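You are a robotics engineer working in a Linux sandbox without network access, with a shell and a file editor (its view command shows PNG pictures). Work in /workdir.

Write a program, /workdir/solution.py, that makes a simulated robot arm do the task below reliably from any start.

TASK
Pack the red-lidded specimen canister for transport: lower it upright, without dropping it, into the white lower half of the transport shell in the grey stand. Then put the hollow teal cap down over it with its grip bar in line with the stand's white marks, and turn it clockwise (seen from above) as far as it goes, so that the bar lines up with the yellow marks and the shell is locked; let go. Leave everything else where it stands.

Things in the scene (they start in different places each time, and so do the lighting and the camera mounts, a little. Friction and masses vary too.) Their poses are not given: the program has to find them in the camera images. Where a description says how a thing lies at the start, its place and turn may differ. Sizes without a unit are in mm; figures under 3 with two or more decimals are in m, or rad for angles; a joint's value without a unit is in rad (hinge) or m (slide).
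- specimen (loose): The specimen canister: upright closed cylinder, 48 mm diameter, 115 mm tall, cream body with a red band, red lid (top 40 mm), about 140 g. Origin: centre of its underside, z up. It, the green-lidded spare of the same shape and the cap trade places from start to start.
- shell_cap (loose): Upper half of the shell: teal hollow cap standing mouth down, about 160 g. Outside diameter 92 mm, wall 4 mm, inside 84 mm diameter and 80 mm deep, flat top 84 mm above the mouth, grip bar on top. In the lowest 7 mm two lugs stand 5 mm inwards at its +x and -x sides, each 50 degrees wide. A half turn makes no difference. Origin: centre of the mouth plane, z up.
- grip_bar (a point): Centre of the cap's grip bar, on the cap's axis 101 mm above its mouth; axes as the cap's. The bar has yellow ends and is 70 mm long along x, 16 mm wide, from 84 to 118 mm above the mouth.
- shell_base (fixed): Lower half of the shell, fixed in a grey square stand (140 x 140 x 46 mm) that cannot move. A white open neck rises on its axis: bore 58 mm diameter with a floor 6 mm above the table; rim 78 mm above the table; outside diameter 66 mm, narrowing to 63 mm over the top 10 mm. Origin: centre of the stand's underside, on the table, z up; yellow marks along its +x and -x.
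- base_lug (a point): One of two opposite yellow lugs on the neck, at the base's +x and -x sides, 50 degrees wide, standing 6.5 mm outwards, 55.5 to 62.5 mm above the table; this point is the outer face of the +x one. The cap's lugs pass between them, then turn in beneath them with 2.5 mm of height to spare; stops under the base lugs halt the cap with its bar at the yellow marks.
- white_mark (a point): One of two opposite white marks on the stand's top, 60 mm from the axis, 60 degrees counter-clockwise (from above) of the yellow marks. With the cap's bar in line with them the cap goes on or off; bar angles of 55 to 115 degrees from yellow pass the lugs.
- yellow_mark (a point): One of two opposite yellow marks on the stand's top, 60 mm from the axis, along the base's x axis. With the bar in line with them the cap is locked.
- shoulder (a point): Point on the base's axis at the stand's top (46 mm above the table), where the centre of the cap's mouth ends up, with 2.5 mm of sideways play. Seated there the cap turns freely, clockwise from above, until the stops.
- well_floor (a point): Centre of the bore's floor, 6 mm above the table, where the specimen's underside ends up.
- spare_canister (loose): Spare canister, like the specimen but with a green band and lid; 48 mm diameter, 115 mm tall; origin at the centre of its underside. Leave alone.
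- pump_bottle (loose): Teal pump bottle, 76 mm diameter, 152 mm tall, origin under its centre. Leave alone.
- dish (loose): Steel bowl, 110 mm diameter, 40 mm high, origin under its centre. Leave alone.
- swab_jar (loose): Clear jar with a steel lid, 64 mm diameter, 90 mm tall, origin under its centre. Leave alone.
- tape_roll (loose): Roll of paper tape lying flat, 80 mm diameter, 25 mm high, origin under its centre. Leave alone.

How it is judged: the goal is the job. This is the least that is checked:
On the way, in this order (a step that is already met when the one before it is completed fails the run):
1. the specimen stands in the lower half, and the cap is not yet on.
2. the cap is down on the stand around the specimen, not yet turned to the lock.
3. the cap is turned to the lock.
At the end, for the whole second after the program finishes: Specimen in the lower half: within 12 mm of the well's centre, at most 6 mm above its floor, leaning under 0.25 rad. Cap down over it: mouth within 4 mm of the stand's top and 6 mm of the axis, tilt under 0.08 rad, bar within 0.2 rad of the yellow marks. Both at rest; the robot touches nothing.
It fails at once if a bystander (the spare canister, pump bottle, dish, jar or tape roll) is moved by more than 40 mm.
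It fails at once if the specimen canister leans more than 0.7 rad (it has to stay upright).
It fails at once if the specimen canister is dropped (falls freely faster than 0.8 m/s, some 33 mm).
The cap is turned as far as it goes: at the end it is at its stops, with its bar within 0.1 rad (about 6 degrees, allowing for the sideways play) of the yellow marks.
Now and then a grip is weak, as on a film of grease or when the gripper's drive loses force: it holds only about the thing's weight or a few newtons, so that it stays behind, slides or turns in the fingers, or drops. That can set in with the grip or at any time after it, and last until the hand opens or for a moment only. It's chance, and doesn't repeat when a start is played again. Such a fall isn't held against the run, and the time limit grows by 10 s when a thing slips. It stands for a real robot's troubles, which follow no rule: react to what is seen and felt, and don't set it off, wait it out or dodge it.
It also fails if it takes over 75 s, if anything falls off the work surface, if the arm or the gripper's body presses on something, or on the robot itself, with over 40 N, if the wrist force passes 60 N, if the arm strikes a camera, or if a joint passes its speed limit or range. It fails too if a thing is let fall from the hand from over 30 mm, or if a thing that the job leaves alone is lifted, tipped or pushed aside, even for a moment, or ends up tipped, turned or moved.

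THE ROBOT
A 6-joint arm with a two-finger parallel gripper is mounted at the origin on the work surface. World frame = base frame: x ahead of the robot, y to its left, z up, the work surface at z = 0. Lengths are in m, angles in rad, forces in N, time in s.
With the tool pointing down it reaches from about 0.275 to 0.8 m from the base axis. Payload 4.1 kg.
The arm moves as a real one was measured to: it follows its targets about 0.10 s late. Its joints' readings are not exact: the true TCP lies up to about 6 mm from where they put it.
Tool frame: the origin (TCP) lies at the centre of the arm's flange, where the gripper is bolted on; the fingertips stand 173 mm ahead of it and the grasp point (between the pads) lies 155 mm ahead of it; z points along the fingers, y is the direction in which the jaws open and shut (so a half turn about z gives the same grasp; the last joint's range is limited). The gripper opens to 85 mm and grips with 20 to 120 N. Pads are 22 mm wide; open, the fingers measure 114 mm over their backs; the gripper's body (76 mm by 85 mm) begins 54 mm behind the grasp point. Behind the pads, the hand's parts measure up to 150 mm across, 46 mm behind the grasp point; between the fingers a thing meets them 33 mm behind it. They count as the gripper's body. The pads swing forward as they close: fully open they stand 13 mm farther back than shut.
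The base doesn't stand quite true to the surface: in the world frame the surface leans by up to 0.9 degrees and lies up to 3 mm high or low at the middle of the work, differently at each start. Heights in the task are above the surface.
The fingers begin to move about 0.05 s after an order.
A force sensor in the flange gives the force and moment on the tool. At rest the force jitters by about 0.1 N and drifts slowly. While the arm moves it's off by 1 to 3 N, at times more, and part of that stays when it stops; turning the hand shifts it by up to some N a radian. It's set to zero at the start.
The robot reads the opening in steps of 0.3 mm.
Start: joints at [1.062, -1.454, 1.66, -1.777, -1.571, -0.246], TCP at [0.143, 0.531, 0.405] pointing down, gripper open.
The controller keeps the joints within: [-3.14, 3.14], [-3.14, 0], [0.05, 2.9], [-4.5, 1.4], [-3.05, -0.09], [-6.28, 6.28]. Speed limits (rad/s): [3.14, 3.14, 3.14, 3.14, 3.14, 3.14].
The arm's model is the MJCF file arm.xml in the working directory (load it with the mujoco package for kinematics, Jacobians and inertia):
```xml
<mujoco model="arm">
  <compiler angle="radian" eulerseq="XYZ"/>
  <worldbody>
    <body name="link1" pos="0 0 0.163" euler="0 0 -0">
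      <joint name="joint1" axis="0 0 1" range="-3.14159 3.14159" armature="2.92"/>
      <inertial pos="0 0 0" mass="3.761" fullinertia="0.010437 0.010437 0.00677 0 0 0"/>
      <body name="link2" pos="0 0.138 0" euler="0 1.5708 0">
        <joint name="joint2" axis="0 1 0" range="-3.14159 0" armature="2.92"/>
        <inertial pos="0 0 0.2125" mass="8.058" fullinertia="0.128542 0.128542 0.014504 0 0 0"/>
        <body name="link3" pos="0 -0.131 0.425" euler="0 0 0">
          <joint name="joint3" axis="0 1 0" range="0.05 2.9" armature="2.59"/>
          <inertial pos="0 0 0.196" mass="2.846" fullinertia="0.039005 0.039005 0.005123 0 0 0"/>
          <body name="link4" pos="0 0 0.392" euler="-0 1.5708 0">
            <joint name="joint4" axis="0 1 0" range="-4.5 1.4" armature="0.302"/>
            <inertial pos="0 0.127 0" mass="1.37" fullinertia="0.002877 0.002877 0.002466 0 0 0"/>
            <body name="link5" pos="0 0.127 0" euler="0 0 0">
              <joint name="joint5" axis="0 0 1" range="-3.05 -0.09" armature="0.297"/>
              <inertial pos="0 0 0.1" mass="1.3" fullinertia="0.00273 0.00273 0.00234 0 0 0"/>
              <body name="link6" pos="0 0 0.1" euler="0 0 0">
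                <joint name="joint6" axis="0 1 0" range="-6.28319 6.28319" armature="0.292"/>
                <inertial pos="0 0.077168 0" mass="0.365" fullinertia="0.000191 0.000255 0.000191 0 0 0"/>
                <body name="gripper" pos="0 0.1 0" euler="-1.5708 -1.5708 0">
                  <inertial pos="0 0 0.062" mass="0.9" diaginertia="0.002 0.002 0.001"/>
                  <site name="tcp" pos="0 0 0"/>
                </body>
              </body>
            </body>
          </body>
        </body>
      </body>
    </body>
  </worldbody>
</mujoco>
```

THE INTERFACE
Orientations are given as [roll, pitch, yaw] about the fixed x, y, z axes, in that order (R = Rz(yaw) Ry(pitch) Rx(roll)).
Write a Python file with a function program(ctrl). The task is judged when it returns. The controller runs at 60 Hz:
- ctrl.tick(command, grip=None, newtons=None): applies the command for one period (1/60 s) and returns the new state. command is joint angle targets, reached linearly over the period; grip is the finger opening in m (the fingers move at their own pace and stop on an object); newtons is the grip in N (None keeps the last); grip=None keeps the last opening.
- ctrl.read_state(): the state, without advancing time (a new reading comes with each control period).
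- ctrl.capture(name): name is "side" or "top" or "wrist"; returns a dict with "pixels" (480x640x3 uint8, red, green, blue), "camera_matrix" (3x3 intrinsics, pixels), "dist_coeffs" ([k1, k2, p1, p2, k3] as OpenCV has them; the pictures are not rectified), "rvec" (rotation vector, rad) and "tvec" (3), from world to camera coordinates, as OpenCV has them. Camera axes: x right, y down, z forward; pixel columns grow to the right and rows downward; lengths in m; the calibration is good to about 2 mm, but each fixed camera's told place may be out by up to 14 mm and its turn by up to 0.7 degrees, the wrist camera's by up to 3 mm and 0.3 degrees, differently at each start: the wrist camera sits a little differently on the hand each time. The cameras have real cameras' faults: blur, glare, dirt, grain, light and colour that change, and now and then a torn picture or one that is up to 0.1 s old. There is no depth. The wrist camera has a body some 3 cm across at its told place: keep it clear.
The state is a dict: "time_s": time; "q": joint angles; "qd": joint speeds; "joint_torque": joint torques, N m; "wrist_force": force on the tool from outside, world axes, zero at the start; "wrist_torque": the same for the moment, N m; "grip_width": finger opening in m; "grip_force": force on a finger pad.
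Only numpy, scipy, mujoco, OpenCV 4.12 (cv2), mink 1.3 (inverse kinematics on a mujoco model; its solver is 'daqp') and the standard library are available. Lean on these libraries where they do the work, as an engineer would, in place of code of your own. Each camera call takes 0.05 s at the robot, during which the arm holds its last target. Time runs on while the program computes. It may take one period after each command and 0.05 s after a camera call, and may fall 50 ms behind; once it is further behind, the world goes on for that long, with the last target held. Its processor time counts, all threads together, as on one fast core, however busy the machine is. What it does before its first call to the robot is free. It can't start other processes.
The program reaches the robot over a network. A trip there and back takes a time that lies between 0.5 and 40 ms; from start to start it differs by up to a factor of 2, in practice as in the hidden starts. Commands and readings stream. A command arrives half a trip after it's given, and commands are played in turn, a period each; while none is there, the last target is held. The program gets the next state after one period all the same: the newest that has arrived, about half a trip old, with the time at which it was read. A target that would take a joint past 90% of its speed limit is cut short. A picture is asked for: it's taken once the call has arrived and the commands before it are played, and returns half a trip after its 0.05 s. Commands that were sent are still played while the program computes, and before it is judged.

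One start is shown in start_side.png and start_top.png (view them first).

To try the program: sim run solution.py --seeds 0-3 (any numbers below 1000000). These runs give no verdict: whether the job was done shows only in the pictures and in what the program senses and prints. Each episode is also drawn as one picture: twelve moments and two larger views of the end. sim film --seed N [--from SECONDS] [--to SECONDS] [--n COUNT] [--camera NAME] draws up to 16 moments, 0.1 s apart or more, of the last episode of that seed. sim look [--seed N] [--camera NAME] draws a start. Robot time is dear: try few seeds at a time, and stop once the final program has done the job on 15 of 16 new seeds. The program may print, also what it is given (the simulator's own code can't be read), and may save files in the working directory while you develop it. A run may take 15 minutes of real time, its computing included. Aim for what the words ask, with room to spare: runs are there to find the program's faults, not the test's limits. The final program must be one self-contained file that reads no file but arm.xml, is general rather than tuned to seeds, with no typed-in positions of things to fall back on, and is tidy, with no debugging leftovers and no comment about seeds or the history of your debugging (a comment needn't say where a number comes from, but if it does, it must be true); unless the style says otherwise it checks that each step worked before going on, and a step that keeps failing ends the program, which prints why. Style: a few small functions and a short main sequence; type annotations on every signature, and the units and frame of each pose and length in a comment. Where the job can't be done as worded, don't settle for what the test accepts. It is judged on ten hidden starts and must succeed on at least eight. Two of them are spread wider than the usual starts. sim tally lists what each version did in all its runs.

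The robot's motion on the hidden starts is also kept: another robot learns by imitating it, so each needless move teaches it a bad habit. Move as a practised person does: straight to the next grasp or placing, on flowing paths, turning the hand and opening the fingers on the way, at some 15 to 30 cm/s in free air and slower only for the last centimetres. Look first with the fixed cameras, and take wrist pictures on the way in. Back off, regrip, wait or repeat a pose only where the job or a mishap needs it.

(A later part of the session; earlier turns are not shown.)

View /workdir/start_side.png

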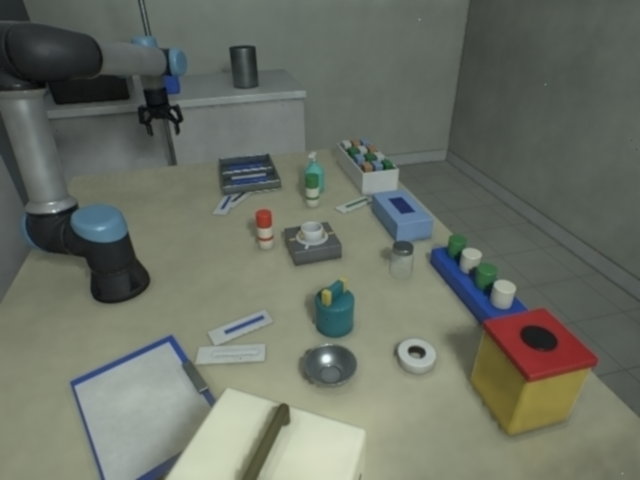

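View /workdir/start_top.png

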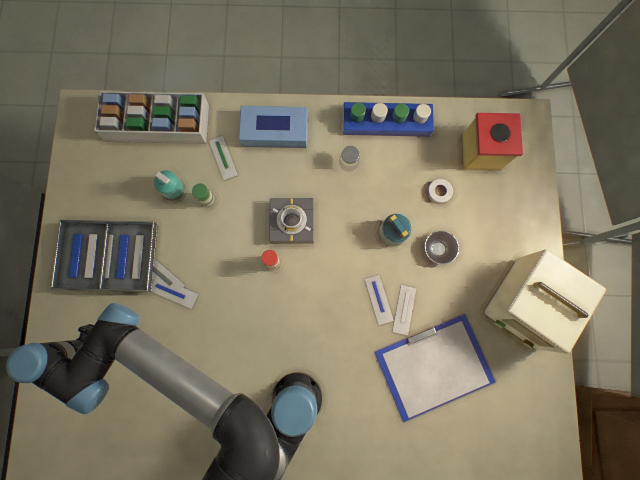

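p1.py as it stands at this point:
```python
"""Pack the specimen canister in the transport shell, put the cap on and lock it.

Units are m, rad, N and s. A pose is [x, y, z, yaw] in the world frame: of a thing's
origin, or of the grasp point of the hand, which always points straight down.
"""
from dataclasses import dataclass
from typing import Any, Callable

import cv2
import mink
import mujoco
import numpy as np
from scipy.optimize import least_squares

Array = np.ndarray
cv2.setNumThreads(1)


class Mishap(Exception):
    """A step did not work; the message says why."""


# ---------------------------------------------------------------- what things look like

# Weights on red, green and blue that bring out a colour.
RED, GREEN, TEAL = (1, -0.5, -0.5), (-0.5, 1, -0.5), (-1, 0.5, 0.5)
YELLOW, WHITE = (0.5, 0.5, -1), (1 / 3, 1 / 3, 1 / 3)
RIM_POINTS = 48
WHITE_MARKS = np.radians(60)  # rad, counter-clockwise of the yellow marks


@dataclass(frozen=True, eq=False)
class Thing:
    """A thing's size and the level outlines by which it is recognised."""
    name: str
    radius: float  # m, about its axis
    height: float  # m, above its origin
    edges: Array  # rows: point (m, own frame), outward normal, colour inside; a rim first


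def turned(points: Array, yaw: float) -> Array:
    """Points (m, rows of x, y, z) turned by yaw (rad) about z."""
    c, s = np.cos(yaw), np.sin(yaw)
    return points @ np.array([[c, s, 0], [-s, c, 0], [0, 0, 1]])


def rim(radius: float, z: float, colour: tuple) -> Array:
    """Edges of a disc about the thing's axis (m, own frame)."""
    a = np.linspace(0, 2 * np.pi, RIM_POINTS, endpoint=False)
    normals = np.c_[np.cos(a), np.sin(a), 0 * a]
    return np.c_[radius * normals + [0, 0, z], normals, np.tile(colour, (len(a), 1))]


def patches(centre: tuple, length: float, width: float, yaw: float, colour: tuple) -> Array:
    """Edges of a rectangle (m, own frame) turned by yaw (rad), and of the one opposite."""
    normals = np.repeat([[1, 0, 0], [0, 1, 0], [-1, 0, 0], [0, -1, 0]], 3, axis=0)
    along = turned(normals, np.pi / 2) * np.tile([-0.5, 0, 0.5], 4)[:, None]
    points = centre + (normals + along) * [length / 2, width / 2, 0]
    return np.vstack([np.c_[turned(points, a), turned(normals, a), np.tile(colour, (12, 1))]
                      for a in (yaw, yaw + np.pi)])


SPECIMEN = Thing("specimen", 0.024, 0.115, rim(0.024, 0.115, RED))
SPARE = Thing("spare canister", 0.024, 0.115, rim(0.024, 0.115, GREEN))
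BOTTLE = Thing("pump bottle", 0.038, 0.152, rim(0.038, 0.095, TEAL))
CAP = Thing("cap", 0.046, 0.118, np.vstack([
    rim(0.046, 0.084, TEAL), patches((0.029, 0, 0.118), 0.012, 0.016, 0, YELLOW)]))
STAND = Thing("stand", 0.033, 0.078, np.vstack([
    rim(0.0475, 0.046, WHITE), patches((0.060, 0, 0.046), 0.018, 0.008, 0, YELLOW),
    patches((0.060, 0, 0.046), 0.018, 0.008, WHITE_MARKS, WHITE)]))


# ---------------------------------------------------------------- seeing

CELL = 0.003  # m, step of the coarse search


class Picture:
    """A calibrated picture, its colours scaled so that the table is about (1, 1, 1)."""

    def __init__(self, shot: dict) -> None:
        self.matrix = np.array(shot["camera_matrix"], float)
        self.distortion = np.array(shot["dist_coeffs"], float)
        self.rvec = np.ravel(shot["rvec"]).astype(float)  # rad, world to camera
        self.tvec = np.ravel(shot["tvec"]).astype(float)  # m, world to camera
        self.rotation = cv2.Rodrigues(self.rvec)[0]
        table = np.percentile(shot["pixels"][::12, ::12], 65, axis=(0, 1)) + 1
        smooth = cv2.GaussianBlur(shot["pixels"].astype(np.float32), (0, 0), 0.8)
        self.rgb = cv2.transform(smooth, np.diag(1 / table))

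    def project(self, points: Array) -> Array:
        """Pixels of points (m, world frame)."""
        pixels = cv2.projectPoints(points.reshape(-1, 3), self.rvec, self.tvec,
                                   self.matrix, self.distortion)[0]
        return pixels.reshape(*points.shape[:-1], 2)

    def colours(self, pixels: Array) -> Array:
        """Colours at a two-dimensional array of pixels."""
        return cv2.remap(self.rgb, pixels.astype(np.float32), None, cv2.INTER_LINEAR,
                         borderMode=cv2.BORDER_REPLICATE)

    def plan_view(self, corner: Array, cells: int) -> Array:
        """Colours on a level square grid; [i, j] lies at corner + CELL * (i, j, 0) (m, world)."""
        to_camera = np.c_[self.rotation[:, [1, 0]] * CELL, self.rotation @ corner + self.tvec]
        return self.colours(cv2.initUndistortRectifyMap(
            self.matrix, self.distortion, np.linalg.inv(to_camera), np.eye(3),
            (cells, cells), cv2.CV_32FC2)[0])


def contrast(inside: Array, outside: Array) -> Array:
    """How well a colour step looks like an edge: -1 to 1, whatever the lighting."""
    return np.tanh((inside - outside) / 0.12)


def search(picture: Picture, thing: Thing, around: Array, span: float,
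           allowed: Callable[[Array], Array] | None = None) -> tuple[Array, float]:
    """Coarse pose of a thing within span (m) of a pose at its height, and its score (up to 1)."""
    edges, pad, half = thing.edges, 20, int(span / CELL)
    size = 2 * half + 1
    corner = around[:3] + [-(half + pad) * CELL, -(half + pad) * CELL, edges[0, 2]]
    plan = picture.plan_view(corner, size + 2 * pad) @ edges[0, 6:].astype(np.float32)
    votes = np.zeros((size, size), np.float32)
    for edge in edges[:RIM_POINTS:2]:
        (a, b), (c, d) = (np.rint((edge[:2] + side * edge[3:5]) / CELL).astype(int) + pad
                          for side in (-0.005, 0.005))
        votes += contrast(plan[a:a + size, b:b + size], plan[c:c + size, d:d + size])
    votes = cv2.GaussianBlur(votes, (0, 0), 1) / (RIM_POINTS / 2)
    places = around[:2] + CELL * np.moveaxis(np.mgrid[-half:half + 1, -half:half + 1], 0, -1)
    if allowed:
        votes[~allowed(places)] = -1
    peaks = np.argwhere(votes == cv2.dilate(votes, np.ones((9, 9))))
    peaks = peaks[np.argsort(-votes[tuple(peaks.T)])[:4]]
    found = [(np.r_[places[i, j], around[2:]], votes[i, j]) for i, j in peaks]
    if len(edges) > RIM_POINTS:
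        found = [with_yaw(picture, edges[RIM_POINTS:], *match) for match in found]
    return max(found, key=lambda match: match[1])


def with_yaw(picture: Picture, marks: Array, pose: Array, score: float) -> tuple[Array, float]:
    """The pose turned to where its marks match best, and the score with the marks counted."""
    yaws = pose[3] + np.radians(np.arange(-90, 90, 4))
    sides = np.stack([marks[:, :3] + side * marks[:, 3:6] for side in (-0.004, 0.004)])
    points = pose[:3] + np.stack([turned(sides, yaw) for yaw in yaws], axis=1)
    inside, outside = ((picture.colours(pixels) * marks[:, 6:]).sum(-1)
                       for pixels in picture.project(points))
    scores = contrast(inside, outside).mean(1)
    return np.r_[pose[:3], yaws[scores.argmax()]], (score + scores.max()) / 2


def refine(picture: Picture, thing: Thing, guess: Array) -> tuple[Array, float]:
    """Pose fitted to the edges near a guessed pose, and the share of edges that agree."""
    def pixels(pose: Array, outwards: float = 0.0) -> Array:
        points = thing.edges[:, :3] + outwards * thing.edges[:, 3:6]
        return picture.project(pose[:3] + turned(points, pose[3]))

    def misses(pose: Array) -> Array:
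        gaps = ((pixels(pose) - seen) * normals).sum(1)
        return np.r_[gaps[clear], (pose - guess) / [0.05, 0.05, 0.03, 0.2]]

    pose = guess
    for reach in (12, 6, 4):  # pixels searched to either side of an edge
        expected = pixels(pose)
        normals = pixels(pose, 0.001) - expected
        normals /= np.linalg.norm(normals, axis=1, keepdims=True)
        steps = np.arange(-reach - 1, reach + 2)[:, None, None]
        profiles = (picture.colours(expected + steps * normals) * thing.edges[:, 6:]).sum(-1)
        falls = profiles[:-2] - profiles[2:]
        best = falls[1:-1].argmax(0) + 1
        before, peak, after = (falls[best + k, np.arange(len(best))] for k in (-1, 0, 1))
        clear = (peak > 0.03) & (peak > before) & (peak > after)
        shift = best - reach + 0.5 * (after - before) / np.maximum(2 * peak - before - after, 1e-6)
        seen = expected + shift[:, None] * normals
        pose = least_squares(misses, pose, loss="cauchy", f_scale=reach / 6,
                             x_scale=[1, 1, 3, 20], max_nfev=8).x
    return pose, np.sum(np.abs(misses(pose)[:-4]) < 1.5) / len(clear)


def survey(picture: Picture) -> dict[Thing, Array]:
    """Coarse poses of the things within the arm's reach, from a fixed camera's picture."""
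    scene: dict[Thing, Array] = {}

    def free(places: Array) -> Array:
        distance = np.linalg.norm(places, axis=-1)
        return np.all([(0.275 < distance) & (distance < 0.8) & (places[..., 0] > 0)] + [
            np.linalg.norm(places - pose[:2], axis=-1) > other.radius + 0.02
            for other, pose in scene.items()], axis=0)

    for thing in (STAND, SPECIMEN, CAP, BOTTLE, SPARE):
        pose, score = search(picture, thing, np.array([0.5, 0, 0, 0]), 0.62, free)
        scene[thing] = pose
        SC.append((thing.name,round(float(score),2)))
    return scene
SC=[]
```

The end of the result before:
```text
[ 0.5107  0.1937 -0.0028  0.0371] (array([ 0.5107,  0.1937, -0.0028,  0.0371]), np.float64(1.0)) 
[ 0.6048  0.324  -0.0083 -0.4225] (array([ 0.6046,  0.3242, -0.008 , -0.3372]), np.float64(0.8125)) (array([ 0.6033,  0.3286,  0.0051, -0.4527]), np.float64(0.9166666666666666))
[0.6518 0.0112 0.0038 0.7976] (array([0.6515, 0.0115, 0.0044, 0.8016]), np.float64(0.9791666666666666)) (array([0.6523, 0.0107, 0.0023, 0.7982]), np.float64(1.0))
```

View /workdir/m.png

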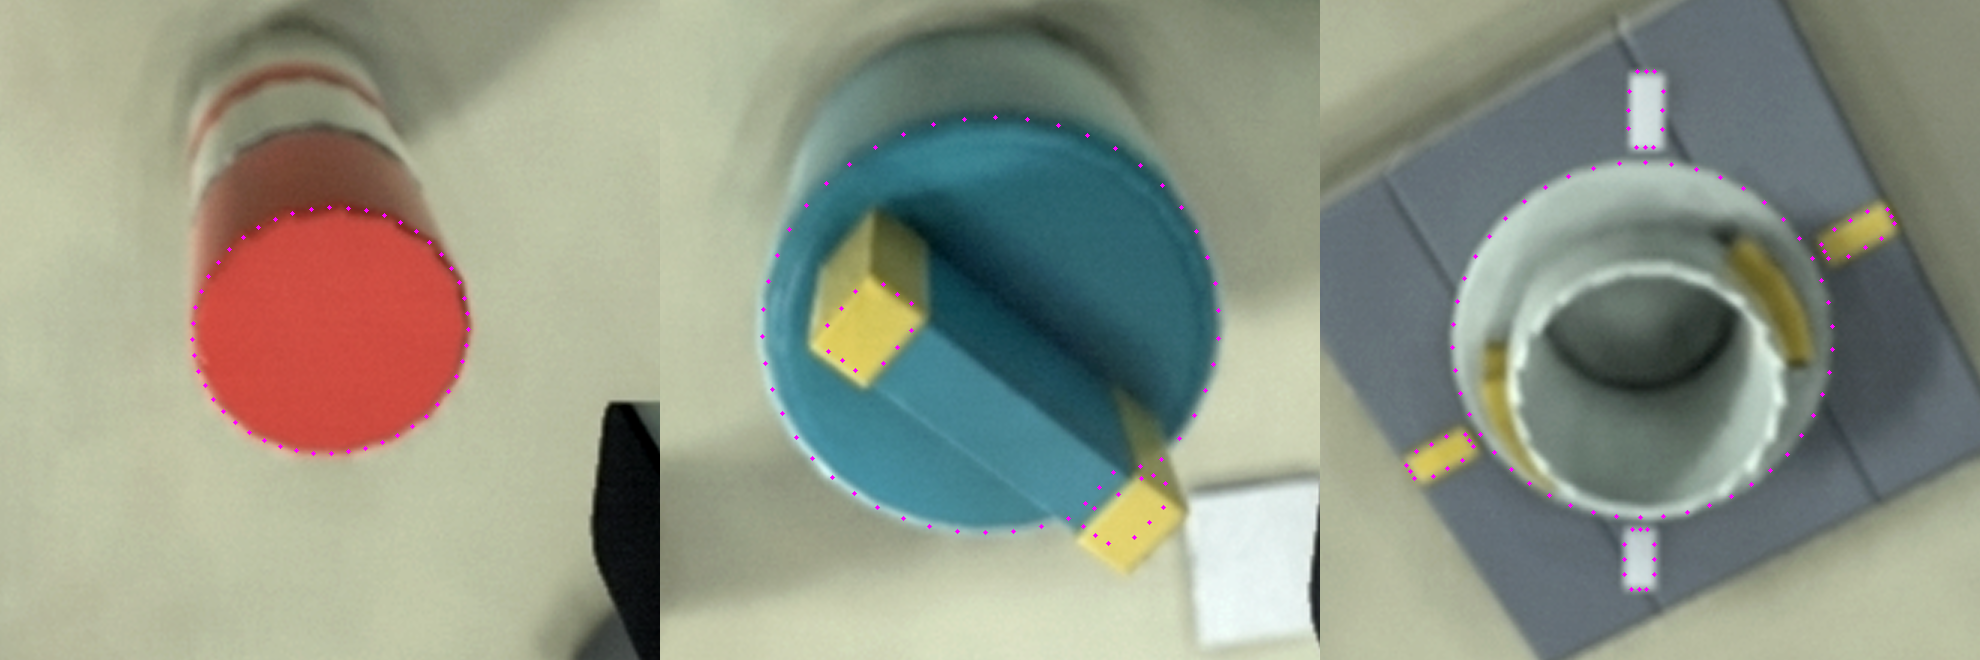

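```bash
cd /workdir; python - <<'E'
s=open('p1.py').read()
s=s[:s.index('def refine(')]
s=s.replace('rim(0.024, 0.115, RED)','rim(0.0236, 0.115, RED)').replace('rim(0.024, 0.115, GREEN)','rim(0.0236, 0.115, GREEN)').replace('rim(0.046, 0.084','rim(0.0445, 0.084').replace('rim(0.0475','rim(0.048')
s=s.replace('from dataclasses import dataclass\n','from collections import deque\nfrom dataclasses import dataclass\n')
s+='''def refine(picture: Picture, thing: Thing, guess: Array) -> tuple[Array, float]:
    """Pose fitted to the edges near a guessed pose, and the share of edges that agree."""
    def pixels(pose: Array, outwards: float = 0.0) -> Array:
        points = thing.edges[:, :3] + outwards * thing.edges[:, 3:6]
        return picture.project(pose[:3] + turned(points, pose[3]))

    pose, spread = guess, np.array([0.05, 0.05, 0.03, 0.2])  # how far the guess may be out
    for reach in (12, 8, 4, 4):  # pixels searched to either side of an edge
        expected = pixels(pose)
        normals = pixels(pose, 0.001) - expected
        normals /= np.linalg.norm(normals, axis=1, keepdims=True)
        shifts, clear = picture.edge_shifts(expected, normals, thing.edges[:, 6:], reach)
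        slopes = np.stack([((pixels(pose + step) - expected) * normals).sum(1) / 0.01
                           for step in np.diag(0.01 * spread)], axis=1)
        a = np.vstack([slopes[clear], np.eye(4)])
        b = np.r_[shifts[clear], (guess - pose) / spread]
        fit = least_squares(lambda x: a @ x - b, np.zeros(4), lambda x: a.copy(),
                            loss="cauchy", f_scale=reach / 5, max_nfev=12)
        pose = pose + fit.x * spread
    return pose, np.sum(np.abs(fit.fun[:-4]) < 2) / len(clear)


def locate(picture: Picture, thing: Thing, around: Array, span: float) -> Array | None:
    """Exact pose of an upright thing within span (m) of a pose; None if it isn't seen."""
    pose, agreeing = refine(picture, thing, search(picture, thing, around, span)[0])
    return pose if agreeing > 0.3 else None


class Scene:
    """Where the things stand: roughly from the top camera, exactly once the hand sees them."""

    def __init__(self, ctrl: Any) -> None:
        self.poses: dict[Thing, Array] = {}
        picture = Picture(ctrl.capture("top"))
        for thing in (STAND, SPECIMEN, CAP, BOTTLE, SPARE):
            self.find(picture, thing)
        self.rough = set(self.poses)

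    def find(self, picture: Picture, thing: Thing) -> None:
        """Look for a thing on the free part of the table within the arm's reach."""
        def free(places: Array) -> Array:
            distance = np.linalg.norm(places, axis=-1)
            return np.all([(0.275 < distance) & (distance < 0.8) & (places[..., 0] > 0)] + [
                np.linalg.norm(places - pose[:2], axis=-1) > other.radius + 0.02
                for other, pose in self.others(thing)], axis=0)

        self.poses[thing] = search(picture, thing, np.array([0.5, 0, 0, 0]), 0.62, free)[0]

    def others(self, thing: Thing) -> list[tuple[Thing, Array]]:
        """All the other things, with their poses."""
        return [(other, pose) for other, pose in self.poses.items() if other is not thing]

    def note(self, thing: Thing, pose: Array) -> None:
        """Record an exact pose; the rough ones share its error and are corrected with it."""
        if thing in self.rough:
            self.rough.remove(thing)
            for other in self.rough:
                self.poses[other][:2] += pose[:2] - self.poses[thing][:2]
        self.poses[thing] = pose


# ---------------------------------------------------------------- moving

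PERIOD = 1 / 60  # s
GRASP_POINT = 0.155  # m ahead of the flange
TURN_RADIUS = 0.15  # m of travel that a radian of yaw counts as
FAST, CAREFUL, CREEP = 0.25, 0.10, 0.015  # m/s
BLEND = np.hanning(29)[1:-1] / np.hanning(29).sum()  # rounds every corner of a route
UP = np.array([0.0, 0.0, 1.0, 0.0])
TURN = np.array([0.0, 0.0, 0.0, 1.0])
Route = list[tuple[Array, float]]  # hand poses, each with the speed (m/s) to go there at


def nearest_yaw(yaw: float, to: float) -> float:
    """The yaw (rad) plus the whole half turns that bring it closest to another."""
    return to + (yaw - to + np.pi / 2) % np.pi - np.pi / 2


class Arm:
    """Leads the hand along a route that may be changed at any time without a jolt."""

    def __init__(self, ctrl: Any) -> None:
        model = mujoco.MjModel.from_xml_path("arm.xml")
        self.commanded, self.measured = mink.Configuration(model), mink.Configuration(model)
        self.task = mink.FrameTask("tcp", "site", position_cost=1.0, orientation_cost=1.0)
        self.ctrl, self.state = ctrl, ctrl.read_state()
        self.commanded.update(np.array(self.state["q"]))
        self.opening, self.newtons = 0.085, 40.0  # m, N
        self.held_width = 0.0  # m, opening while a thing is held, else 0
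        self.wrenches = deque([np.zeros(6)] * 15, maxlen=15)  # N and N m, world axes
        self.target = self.home = np.zeros(4)
        self.home = self.pose()
        self.halt()
        picture = self.look()
        self.mount = picture.rotation @ self.home[:3] + picture.tvec  # m, camera frame

    def pose(self) -> Array:
        """The hand's pose as the joints read."""
        self.measured.update(np.array(self.state["q"]))
        flange = self.measured.get_transform_frame_to_world("tcp", "site").as_matrix()
        yaw = nearest_yaw(np.arctan2(flange[1, 0], flange[0, 0]), self.target[3])
        return np.r_[flange[:3, 3] + GRASP_POINT * flange[:3, 2], yaw]

    def look(self) -> Picture:
        """A picture from the wrist camera."""
        return Picture(self.ctrl.capture("wrist"))

    def pose_in(self, picture: Picture) -> Array:
        """The hand's pose at the moment of a wrist picture."""
        return np.r_[picture.rotation.T @ (self.mount - picture.tvec), self.pose()[3]]

    def wrench(self, periods: int = 2) -> Array:
        """Force (N) and moment (N m) on the hand, world axes, over the last periods."""
        return np.mean(list(self.wrenches)[-periods:], axis=0)

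    def halt(self) -> None:
        """Drop the route and stay where the hand is."""
        self.route: Route = []
        self.target = self.pose()
        self.trail = np.tile(self.target, (len(BLEND), 1))

    def tick(self) -> None:
        """Go one period along the route; raises Mishap if the held thing is gone."""
        lead = self.trail[-1]
        if self.route:
            gap, stride = self.route[0][0] - lead, self.route[0][1] * PERIOD
            length = max(np.linalg.norm(gap[:3]), TURN_RADIUS * abs(gap[3]))
            lead = lead + gap * stride / length if length > stride else self.route.pop(0)[0]
        self.trail = np.vstack([self.trail[1:], lead])
        self.target = BLEND @ self.trail
        self.task.set_target(mink.SE3.from_rotation_and_translation(
            mink.SO3.from_rpy_radians(np.pi, 0, self.target[3]),
            self.target[:3] + [0, 0, GRASP_POINT]))
        for _ in range(2):
            step = mink.solve_ik(self.commanded, [self.task], 1.0, "daqp", damping=1e-6)
            self.commanded.integrate_inplace(step, 1.0)
        self.state = self.ctrl.tick(self.commanded.q, self.opening, self.newtons)
        self.wrenches.append(np.r_[self.state["wrist_force"], self.state["wrist_torque"]])
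        if self.state["grip_width"] < self.held_width - 0.006:
            self.held_width, self.route = 0.0, []
            raise Mishap("it slipped out of the fingers")

    def follow(self, route: Route, until: Callable[[], bool] = lambda: False) -> bool:
        """Follow a route to its end; True if the condition came true before that."""
        self.route = list(route)
        while self.route or np.abs(self.target - self.trail[-1]).max() > 1e-4:
            self.tick()
            if until():
                return True
        return False

    def carry_on(self, seconds: float) -> None:
        """Keep going, or standing, for a time."""
        for _ in range(round(seconds / PERIOD)):
            self.tick()

    def feel_down(self, route: Route, newtons: float) -> bool:
        """Follow a route until something pushes the hand up; True if something did."""
        free = self.wrench(15)[2]
        touched = self.follow(route, lambda: self.wrench()[2] - free > newtons)
        if touched:
            self.halt()
        return touched

    def close(self, width: float) -> None:
        """Grip a thing of a width (m); raises Mishap if the fingers stop elsewhere."""
        self.opening = 0.0
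        for _ in range(round(0.8 / PERIOD)):
            self.tick()
            if self.state["grip_force"] > 0.7 * self.newtons:
                break
        if abs(self.state["grip_width"] - width) > 0.005:
            raise Mishap(f"the fingers stopped at {1000 * self.state['grip_width']:.0f} mm")
        self.held_width = width

    def open(self, width: float) -> None:
        """Let go, opening the fingers to a width (m)."""
        self.held_width, self.opening = 0.0, width
        self.carry_on(0.2)


# ---------------------------------------------------------------- the job

@dataclass(frozen=True)
class Part:
    """How a thing is gripped and where it goes in the stand (all in m)."""
    thing: Thing
    width: float  # between the pads
    opening: float  # of the fingers around it
    grasp_z: float  # grasp point above its origin
    entry_z: float  # its origin above the stand's, where it could first touch
    seat_z: float  # its origin above the stand's, once it is in place


CANISTER = Part(SPECIMEN, 0.048, 0.075, 0.101, 0.078, 0.006)
LID = Part(CAP, 0.016, 0.038, 0.109, 0.121, 0.046)
HOVER = 0.21  # m, height of the grasp point on its way to a grasp
ENTRY_TURN = WHITE_MARKS + np.radians(2)  # rad; keeps the lugs a little further apart
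ATTEMPTS = 4


def at_height(pose: Array, z: float) -> Array:
    """The pose moved to a height (m, world frame)."""
    return np.r_[pose[:2], z, pose[3]]


def clearance(start: Array, end: Array, other: Thing, pose: Array) -> float:
    """Gap (m), seen from above, between a thing and a line from start to end (m, world)."""
    line, to_thing = end[:2] - start[:2], pose[:2] - start[:2]
    along = np.clip(line @ to_thing / (line @ line + 1e-9), 0, 1)
    return np.linalg.norm(to_thing - along * line) - other.radius


def free_yaw(scene: Scene, now: float, then: float) -> float:
    """Hand yaw (rad) at the specimen that keeps the jaws off its neighbours and turns least."""
    def cost(yaw: float) -> float:
        centre, jaw = scene.poses[SPECIMEN][:3], turned(np.array([0, 0.07, 0]), yaw)
        gap = min(clearance(centre - jaw, centre + jaw, *other)
                  for other in scene.others(SPECIMEN))
        turns = np.array([yaw - now, nearest_yaw(then, yaw) - yaw])
        return 0.003 * turns @ turns - min(gap, 0.05)

    return min(now + np.radians(np.arange(-120, 121, 5)), key=cost)


def travel(arm: Arm, over: Array, onward_z: float, cruise_z: float) -> None:
    """Rise to cruise_z (m), cross to a pose, and return once sinking towards onward_z (m)."""
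    here = arm.trail[-1]
    route = [(at_height(here, max(here[2], cruise_z)), FAST),
             (at_height(over, max(over[2], cruise_z)), FAST),
             (at_height(over, onward_z), CAREFUL)]
    arm.follow(route, lambda: len(arm.route) < 2
               and np.linalg.norm((arm.target - over)[[0, 1, 3]] * [1, 1, TURN_RADIUS]) < 0.001)


def home_in(arm: Arm, aim: Callable[[Picture], Array | None], above: float) -> Array:
    """Sink to a height (m) above the hand pose that pictures give, until two of them agree."""
    last = None
    for _ in range(7):
        goal = aim(arm.look())
        if goal is not None:
            arm.route = [(goal + above * UP, CAREFUL)]
            if last is not None and np.abs(goal - last)[:3].max() < 0.003:
                return goal
            last = goal
        arm.carry_on(0.2)
    raise Mishap("the wrist camera does not see it clearly")


def pick(arm: Arm, scene: Scene, part: Part) -> None:
    """Go to a part and grip it."""
    thing, now = part.thing, arm.target[3]
    yaw = (nearest_yaw(scene.poses[CAP][3], now) if thing is CAP
           else free_yaw(scene, now, scene.poses[STAND][3] + ENTRY_TURN))

    def aim(picture: Picture) -> Array | None:
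        pose = locate(picture, thing, scene.poses[thing], 0.05)
        if pose is None:
            return None
        scene.note(thing, pose)
        return np.r_[pose[:2], pose[2] + part.grasp_z,
                     nearest_yaw(pose[3], yaw) if thing is CAP else yaw]

    rough = np.r_[scene.poses[thing][:3], yaw]
    arm.opening = max(arm.opening, part.opening) if arm.target[2] < HOVER else part.opening
    travel(arm, rough + HOVER * UP, rough[2] + HOVER - 0.035, rough[2] + HOVER)
    arm.opening = part.opening
    grasp = home_in(arm, aim, 0.045)
    if arm.feel_down([(grasp + 0.045 * UP, CAREFUL), (grasp, CAREFUL)], 10):
        raise Mishap("the fingers struck something")
    arm.close(part.width)


def insert(arm: Arm, scene: Scene, part: Part) -> None:
    """Carry the held part to the stand and lower it until it is seated."""
    thing, stand = part.thing, scene.poses[STAND]
    yaw = nearest_yaw(stand[3] + ENTRY_TURN, arm.target[3])

    def aim(picture: Picture) -> Array | None:
        hand = arm.pose_in(picture)
        held = locate(picture, thing, hand - part.grasp_z * UP, 0.025)
        base = scene.poses[STAND]
        if thing is SPECIMEN:  # the cap hides the stand
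            base = locate(picture, STAND, base, 0.03)
        if held is None or base is None:
            return None
        scene.note(STAND, base)
        goal_yaw = nearest_yaw(base[3] + ENTRY_TURN, yaw)
        offset = turned((hand - held)[:3], goal_yaw - hand[3])
        return np.r_[base[:3] + offset + [0, 0, part.seat_z], goal_yaw]

    over = np.r_[stand[:2], stand[2] + part.entry_z + part.grasp_z + 0.045, yaw]
    in_the_way = [other.height for other, pose in scene.others(thing)
                  if clearance(arm.target, over, other, pose) < thing.radius + 0.01]
    travel(arm, over, over[2] - 0.025, max(in_the_way, default=0) + part.grasp_z + 0.03)
    depth = part.entry_z - part.seat_z
    seat = home_in(arm, aim, depth + 0.015)
    arm.feel_down([(seat + (depth + 0.01) * UP, CAREFUL), (seat + 0.006 * UP, 0.05),
                   (seat - 0.006 * UP, CREEP)], 5)
    if arm.pose()[2] > seat[2] + 0.006:
        raise Mishap("it caught on the way down")


def lock(arm: Arm, scene: Scene) -> None:
    """Turn the seated cap clockwise to its stops, giving way to side loads."""
    start, unloaded = arm.target + 0.0007 * UP, arm.wrench(15)
    locked = np.r_[start[:3], nearest_yaw(scene.poses[STAND][3], start[3] - WHITE_MARKS / 2)]

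    def at_stop() -> bool:
        return arm.wrench()[5] - unloaded[5] > 0.5

    if arm.follow([(start, CAREFUL), (locked + 0.1 * TURN, 0.15), (locked - 0.15 * TURN, 0.025)],
                  at_stop):
        arm.halt()


def program(ctrl: Any) -> None:
    """Put the specimen in the shell, then the cap over it, and lock the cap."""
    arm = Arm(ctrl)
    scene = Scene(ctrl)
    pick(arm, scene, CANISTER)
    insert(arm, scene, CANISTER)
    arm.open(0.066)
    picture = arm.look()
    scene.note(STAND, locate(picture, STAND, scene.poses[STAND], 0.01))
    scene.note(SPECIMEN, locate(picture, SPECIMEN, scene.poses[STAND] + 0.006 * UP, 0.015))
    pick(arm, scene, LID)
    insert(arm, scene, LID)
    lock(arm, scene)
    arm.open(LID.opening)
    arm.follow([(arm.target + 0.07 * UP, FAST)])
    arm.carry_on(0.1)
    locate(arm.look(), CAP, scene.poses[STAND] + 0.046 * UP, 0.015)
'''
s=s.replace('''    def plan_view(''','''    def edge_shifts(self, pixels: Array, normals: Array, colours: Array,
                    reach: int) -> tuple[Array, Array]:
        """How far (pixels) along each normal the colour falls fastest, and if it clearly does."""
        steps = np.arange(-reach - 1, reach + 2)[:, None, None]
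        profiles = (self.colours(pixels + steps * normals) * colours).sum(-1)
        falls = profiles[:-2] - profiles[2:]
        best = falls[1:-1].argmax(0) + 1
        before, peak, after = (falls[best + k, np.arange(len(best))] for k in (-1, 0, 1))
        between = 0.5 * (after - before) / np.maximum(2 * peak - before - after, 1e-6)
        return best - reach + between, (peak > 0.03) & (peak > before) & (peak > after)

    def plan_view(''')
s=s.replace("self.target = self.home = np.zeros(4)","self.target = np.pi / 2 * TURN")
open('solution.py','w').write(s)
E
cat > hook.py <<'E'

# ---- development logging
import pickle as _pk, time as _tm, traceback as _tb
np.set_printoptions(precision=4,suppress=True,linewidth=200)
_L=dict(ticks=[],shots=[],loc=[],ev=[])
class _C:
    def __init__(s,c): s.c=c; s.t=0
    def read_state(s): return s.c.read_state()
    def tick(s,q,g=None,n=None):
        st=s.c.tick(q,g,n); s.t=st['time_s']; _L['ticks'].append((st,np.array(q),g)); return st
    def capture(s,n):
        c=s.c.capture(n); _L['shots'].append((n,s.t,c)); return c
_refine=refine
def refine(p,th,g):
    q,a=_refine(p,th,g); _L['loc'].append((len(_L['shots'])-1,th.name,g,q,a,_c.t))
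    if VERB: print(f"  {_c.t:.2f} see {th.name} {q} {a:.2f}")
    return q,a
def _wrap(name):
    f=globals()[name]
    def w(arm,*a,**k):
        try: return f(arm,*a,**k)
        finally:
            _L['ev'].append((name,_c.t,arm.pose()))
            if VERB: print(f"{_c.t:.2f} end {name} {arm.pose()} F {arm.wrench()} w {arm.state['grip_width']:.4f}")
    globals()[name]=w
for _n in ('pick','insert','lock'): _wrap(_n)
_program=program
def program(ctrl):
    global _c
    _c=_C(ctrl)
    try: _program(_c)
    except Exception: print(_tb.format_exc())
    finally: _pk.dump(_L,open(f'data/run_{_tm.time_ns()}.pkl','wb'))
E
cat > mk.sh <<'E'
(cat solution.py; echo "VERB=${1:-1}"; cat hook.py; [ -n "$2" ] && cat $2) > dev.py; true
E
sh mk.sh; sim run dev.py --seeds 1
```

```text
seed 1: ran (21.64 s, 0.2 s of it while the program computed)
  peaks (forces smoothed over 0.04 s; joint_speed as a share of its limit): {'wrist_N': 11.69, 'joint_speed': 0.32}
  printed:
      2.54 see specimen [0.511  0.1945 0.0001 0.0133] 0.96
      2.81 see specimen [0.511  0.195  0.0012 0.0373] 1.00
    4.18 end pick [0.5111 0.195  0.1023 1.5698] F [ 1.5742  1.4299  1.6657  0.033  -0.101  -0.012 ] w 0.0471
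      5.87 see specimen [0.6437 0.021  0.1193 1.8474] 0.94
      5.87 see stand [0.6523 0.0103 0.0005 0.7946] 0.74
      6.12 see specimen [0.6486 0.0144 0.1049 1.9274] 0.92
      6.12 see stand [0.6522 0.0107 0.0014 0.7979] 0.74
    8.53 end insert [0.6557 0.0106 0.1073 1.88  ] F [ 0.2554  3.1953  9.2036  0.0614  0.7677 -0.0505] w 0.0471
      8.72 see stand [0.6521 0.0113 0.0018 0.7935] 0.68
      8.72 see specimen [0.6528 0.0105 0.007  0.7437] 0.96
      10.80 see cap [ 0.6048  0.3261 -0.0004 -0.4515] 0.81
      11.07 see cap [ 0.6047  0.3261 -0.0006 -0.4359] 0.79
    12.54 end pick [0.6048 0.3262 0.1086 2.7058] F [ 1.8765  8.0988  1.8447  0.056  -0.0536 -0.1148] w 0.0155
      14.74 see cap [0.648  0.017  0.1669 1.8985] 0.61
      15.00 see cap [0.6491 0.0101 0.1523 1.8797] 0.58
    17.28 end insert [0.6551 0.0127 0.1542 1.8756] F [ 1.6222  3.7043  5.4666  0.1012  0.3032 -0.0682] w 0.0155
    19.32 end lock [0.6549 0.013  0.1546 0.7757] F [-3.5953  0.2511 -1.0395  0.5536  0.4128  0.5466] w 0.0155
      20.28 see cap [0.6508 0.0151 0.0434 0.8168] 0.85
seed 1 drawn, picture: /workdir/pics/film_18_1.png
1 run
```

View /workdir/pics/film_18_1.png

```bash
cd /workdir; cat > v.py <<'E'
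import sys,pickle,glob
from solution import *
T={t.name:t for t in (SPECIMEN,CAP,STAND)}
def load(i=-1): return pickle.load(open(sorted(glob.glob('data/run*'))[i],'rb'))
def sheet(L,cols=4):
    ims=[]
    for i,(n,t,c) in enumerate(L['shots']):
        if i<2: continue
        im=cv2.convertScaleAbs(c['pixels'][...,::-1],alpha=150/np.percentile(c['pixels'],65));p=Picture(c)
        for k,(j,nm,g,q,a,_) in enumerate([x for x in L['loc'] if x[0]==i]):
            for u in p.project(q[:3]+turned(T[nm].edges[:,:3],q[3])): cv2.circle(im,tuple(np.rint(np.clip(u,-999,999)).astype(int)),1,(255,0,255),-1)
            cv2.putText(im,f"{t:.1f} {nm} {a:.2f}",(5,20+20*k),0,.6,(0,0,255),2)
        ims.append(im)
    while len(ims)%cols: ims.append(ims[0]*0)
    cv2.imwrite('m.png',np.vstack([np.hstack(ims[i:i+cols]) for i in range(0,len(ims),cols)]))
if __name__=='__main__': sheet(load(int(sys.argv[1])))
E
python v.py -1; python -c "import matplotlib"
```

View /workdir/m.png

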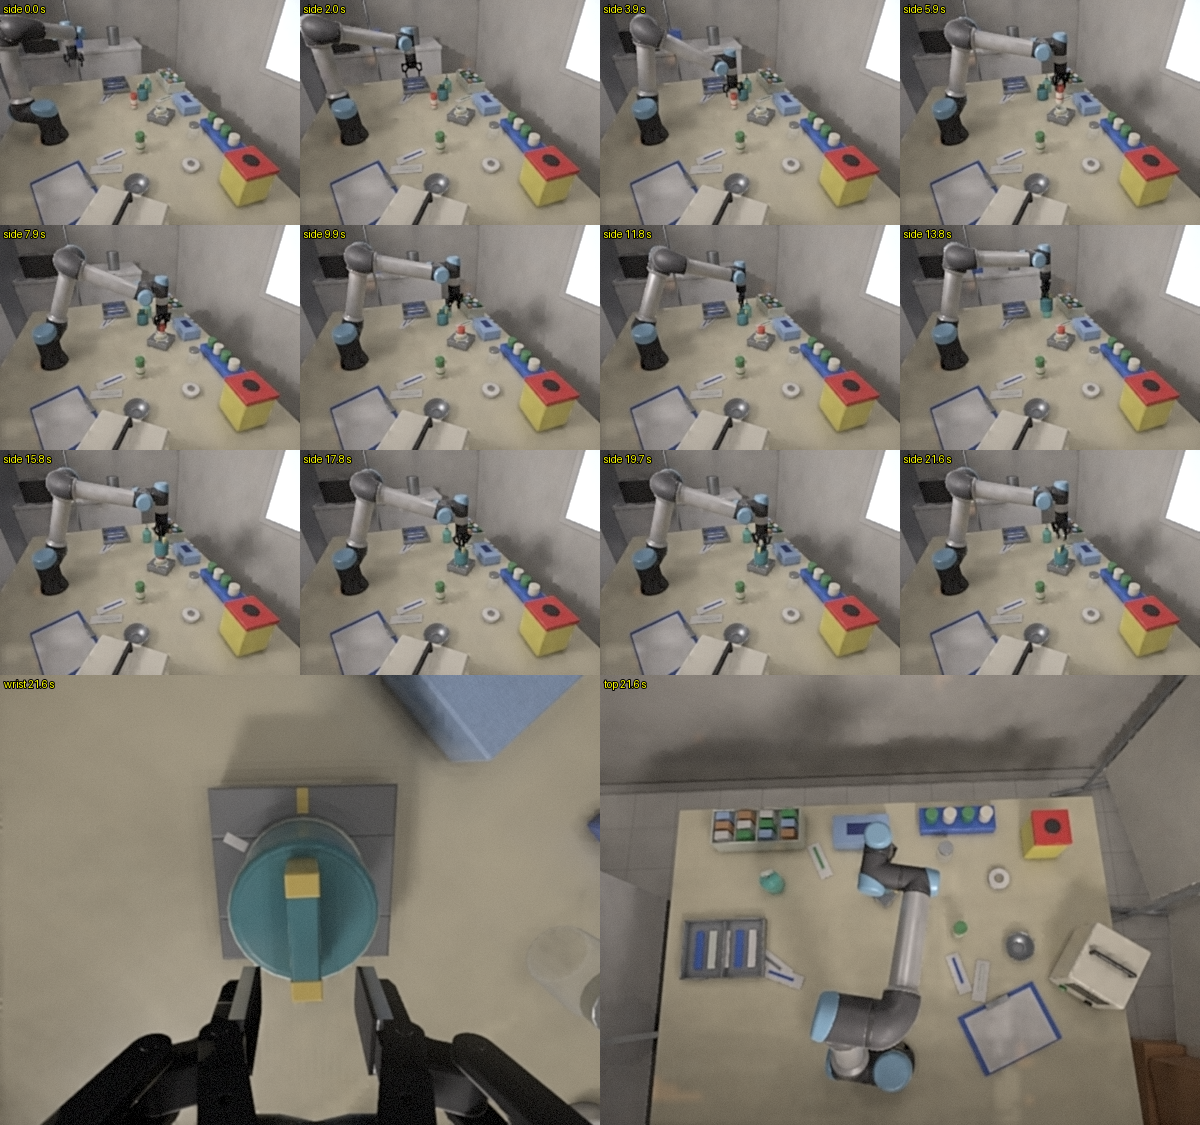

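```text
Traceback (most recent call last):
  File "<string>", line 1, in <module>
    import matplotlib
ModuleNotFoundError: No module named 'matplotlib'
```

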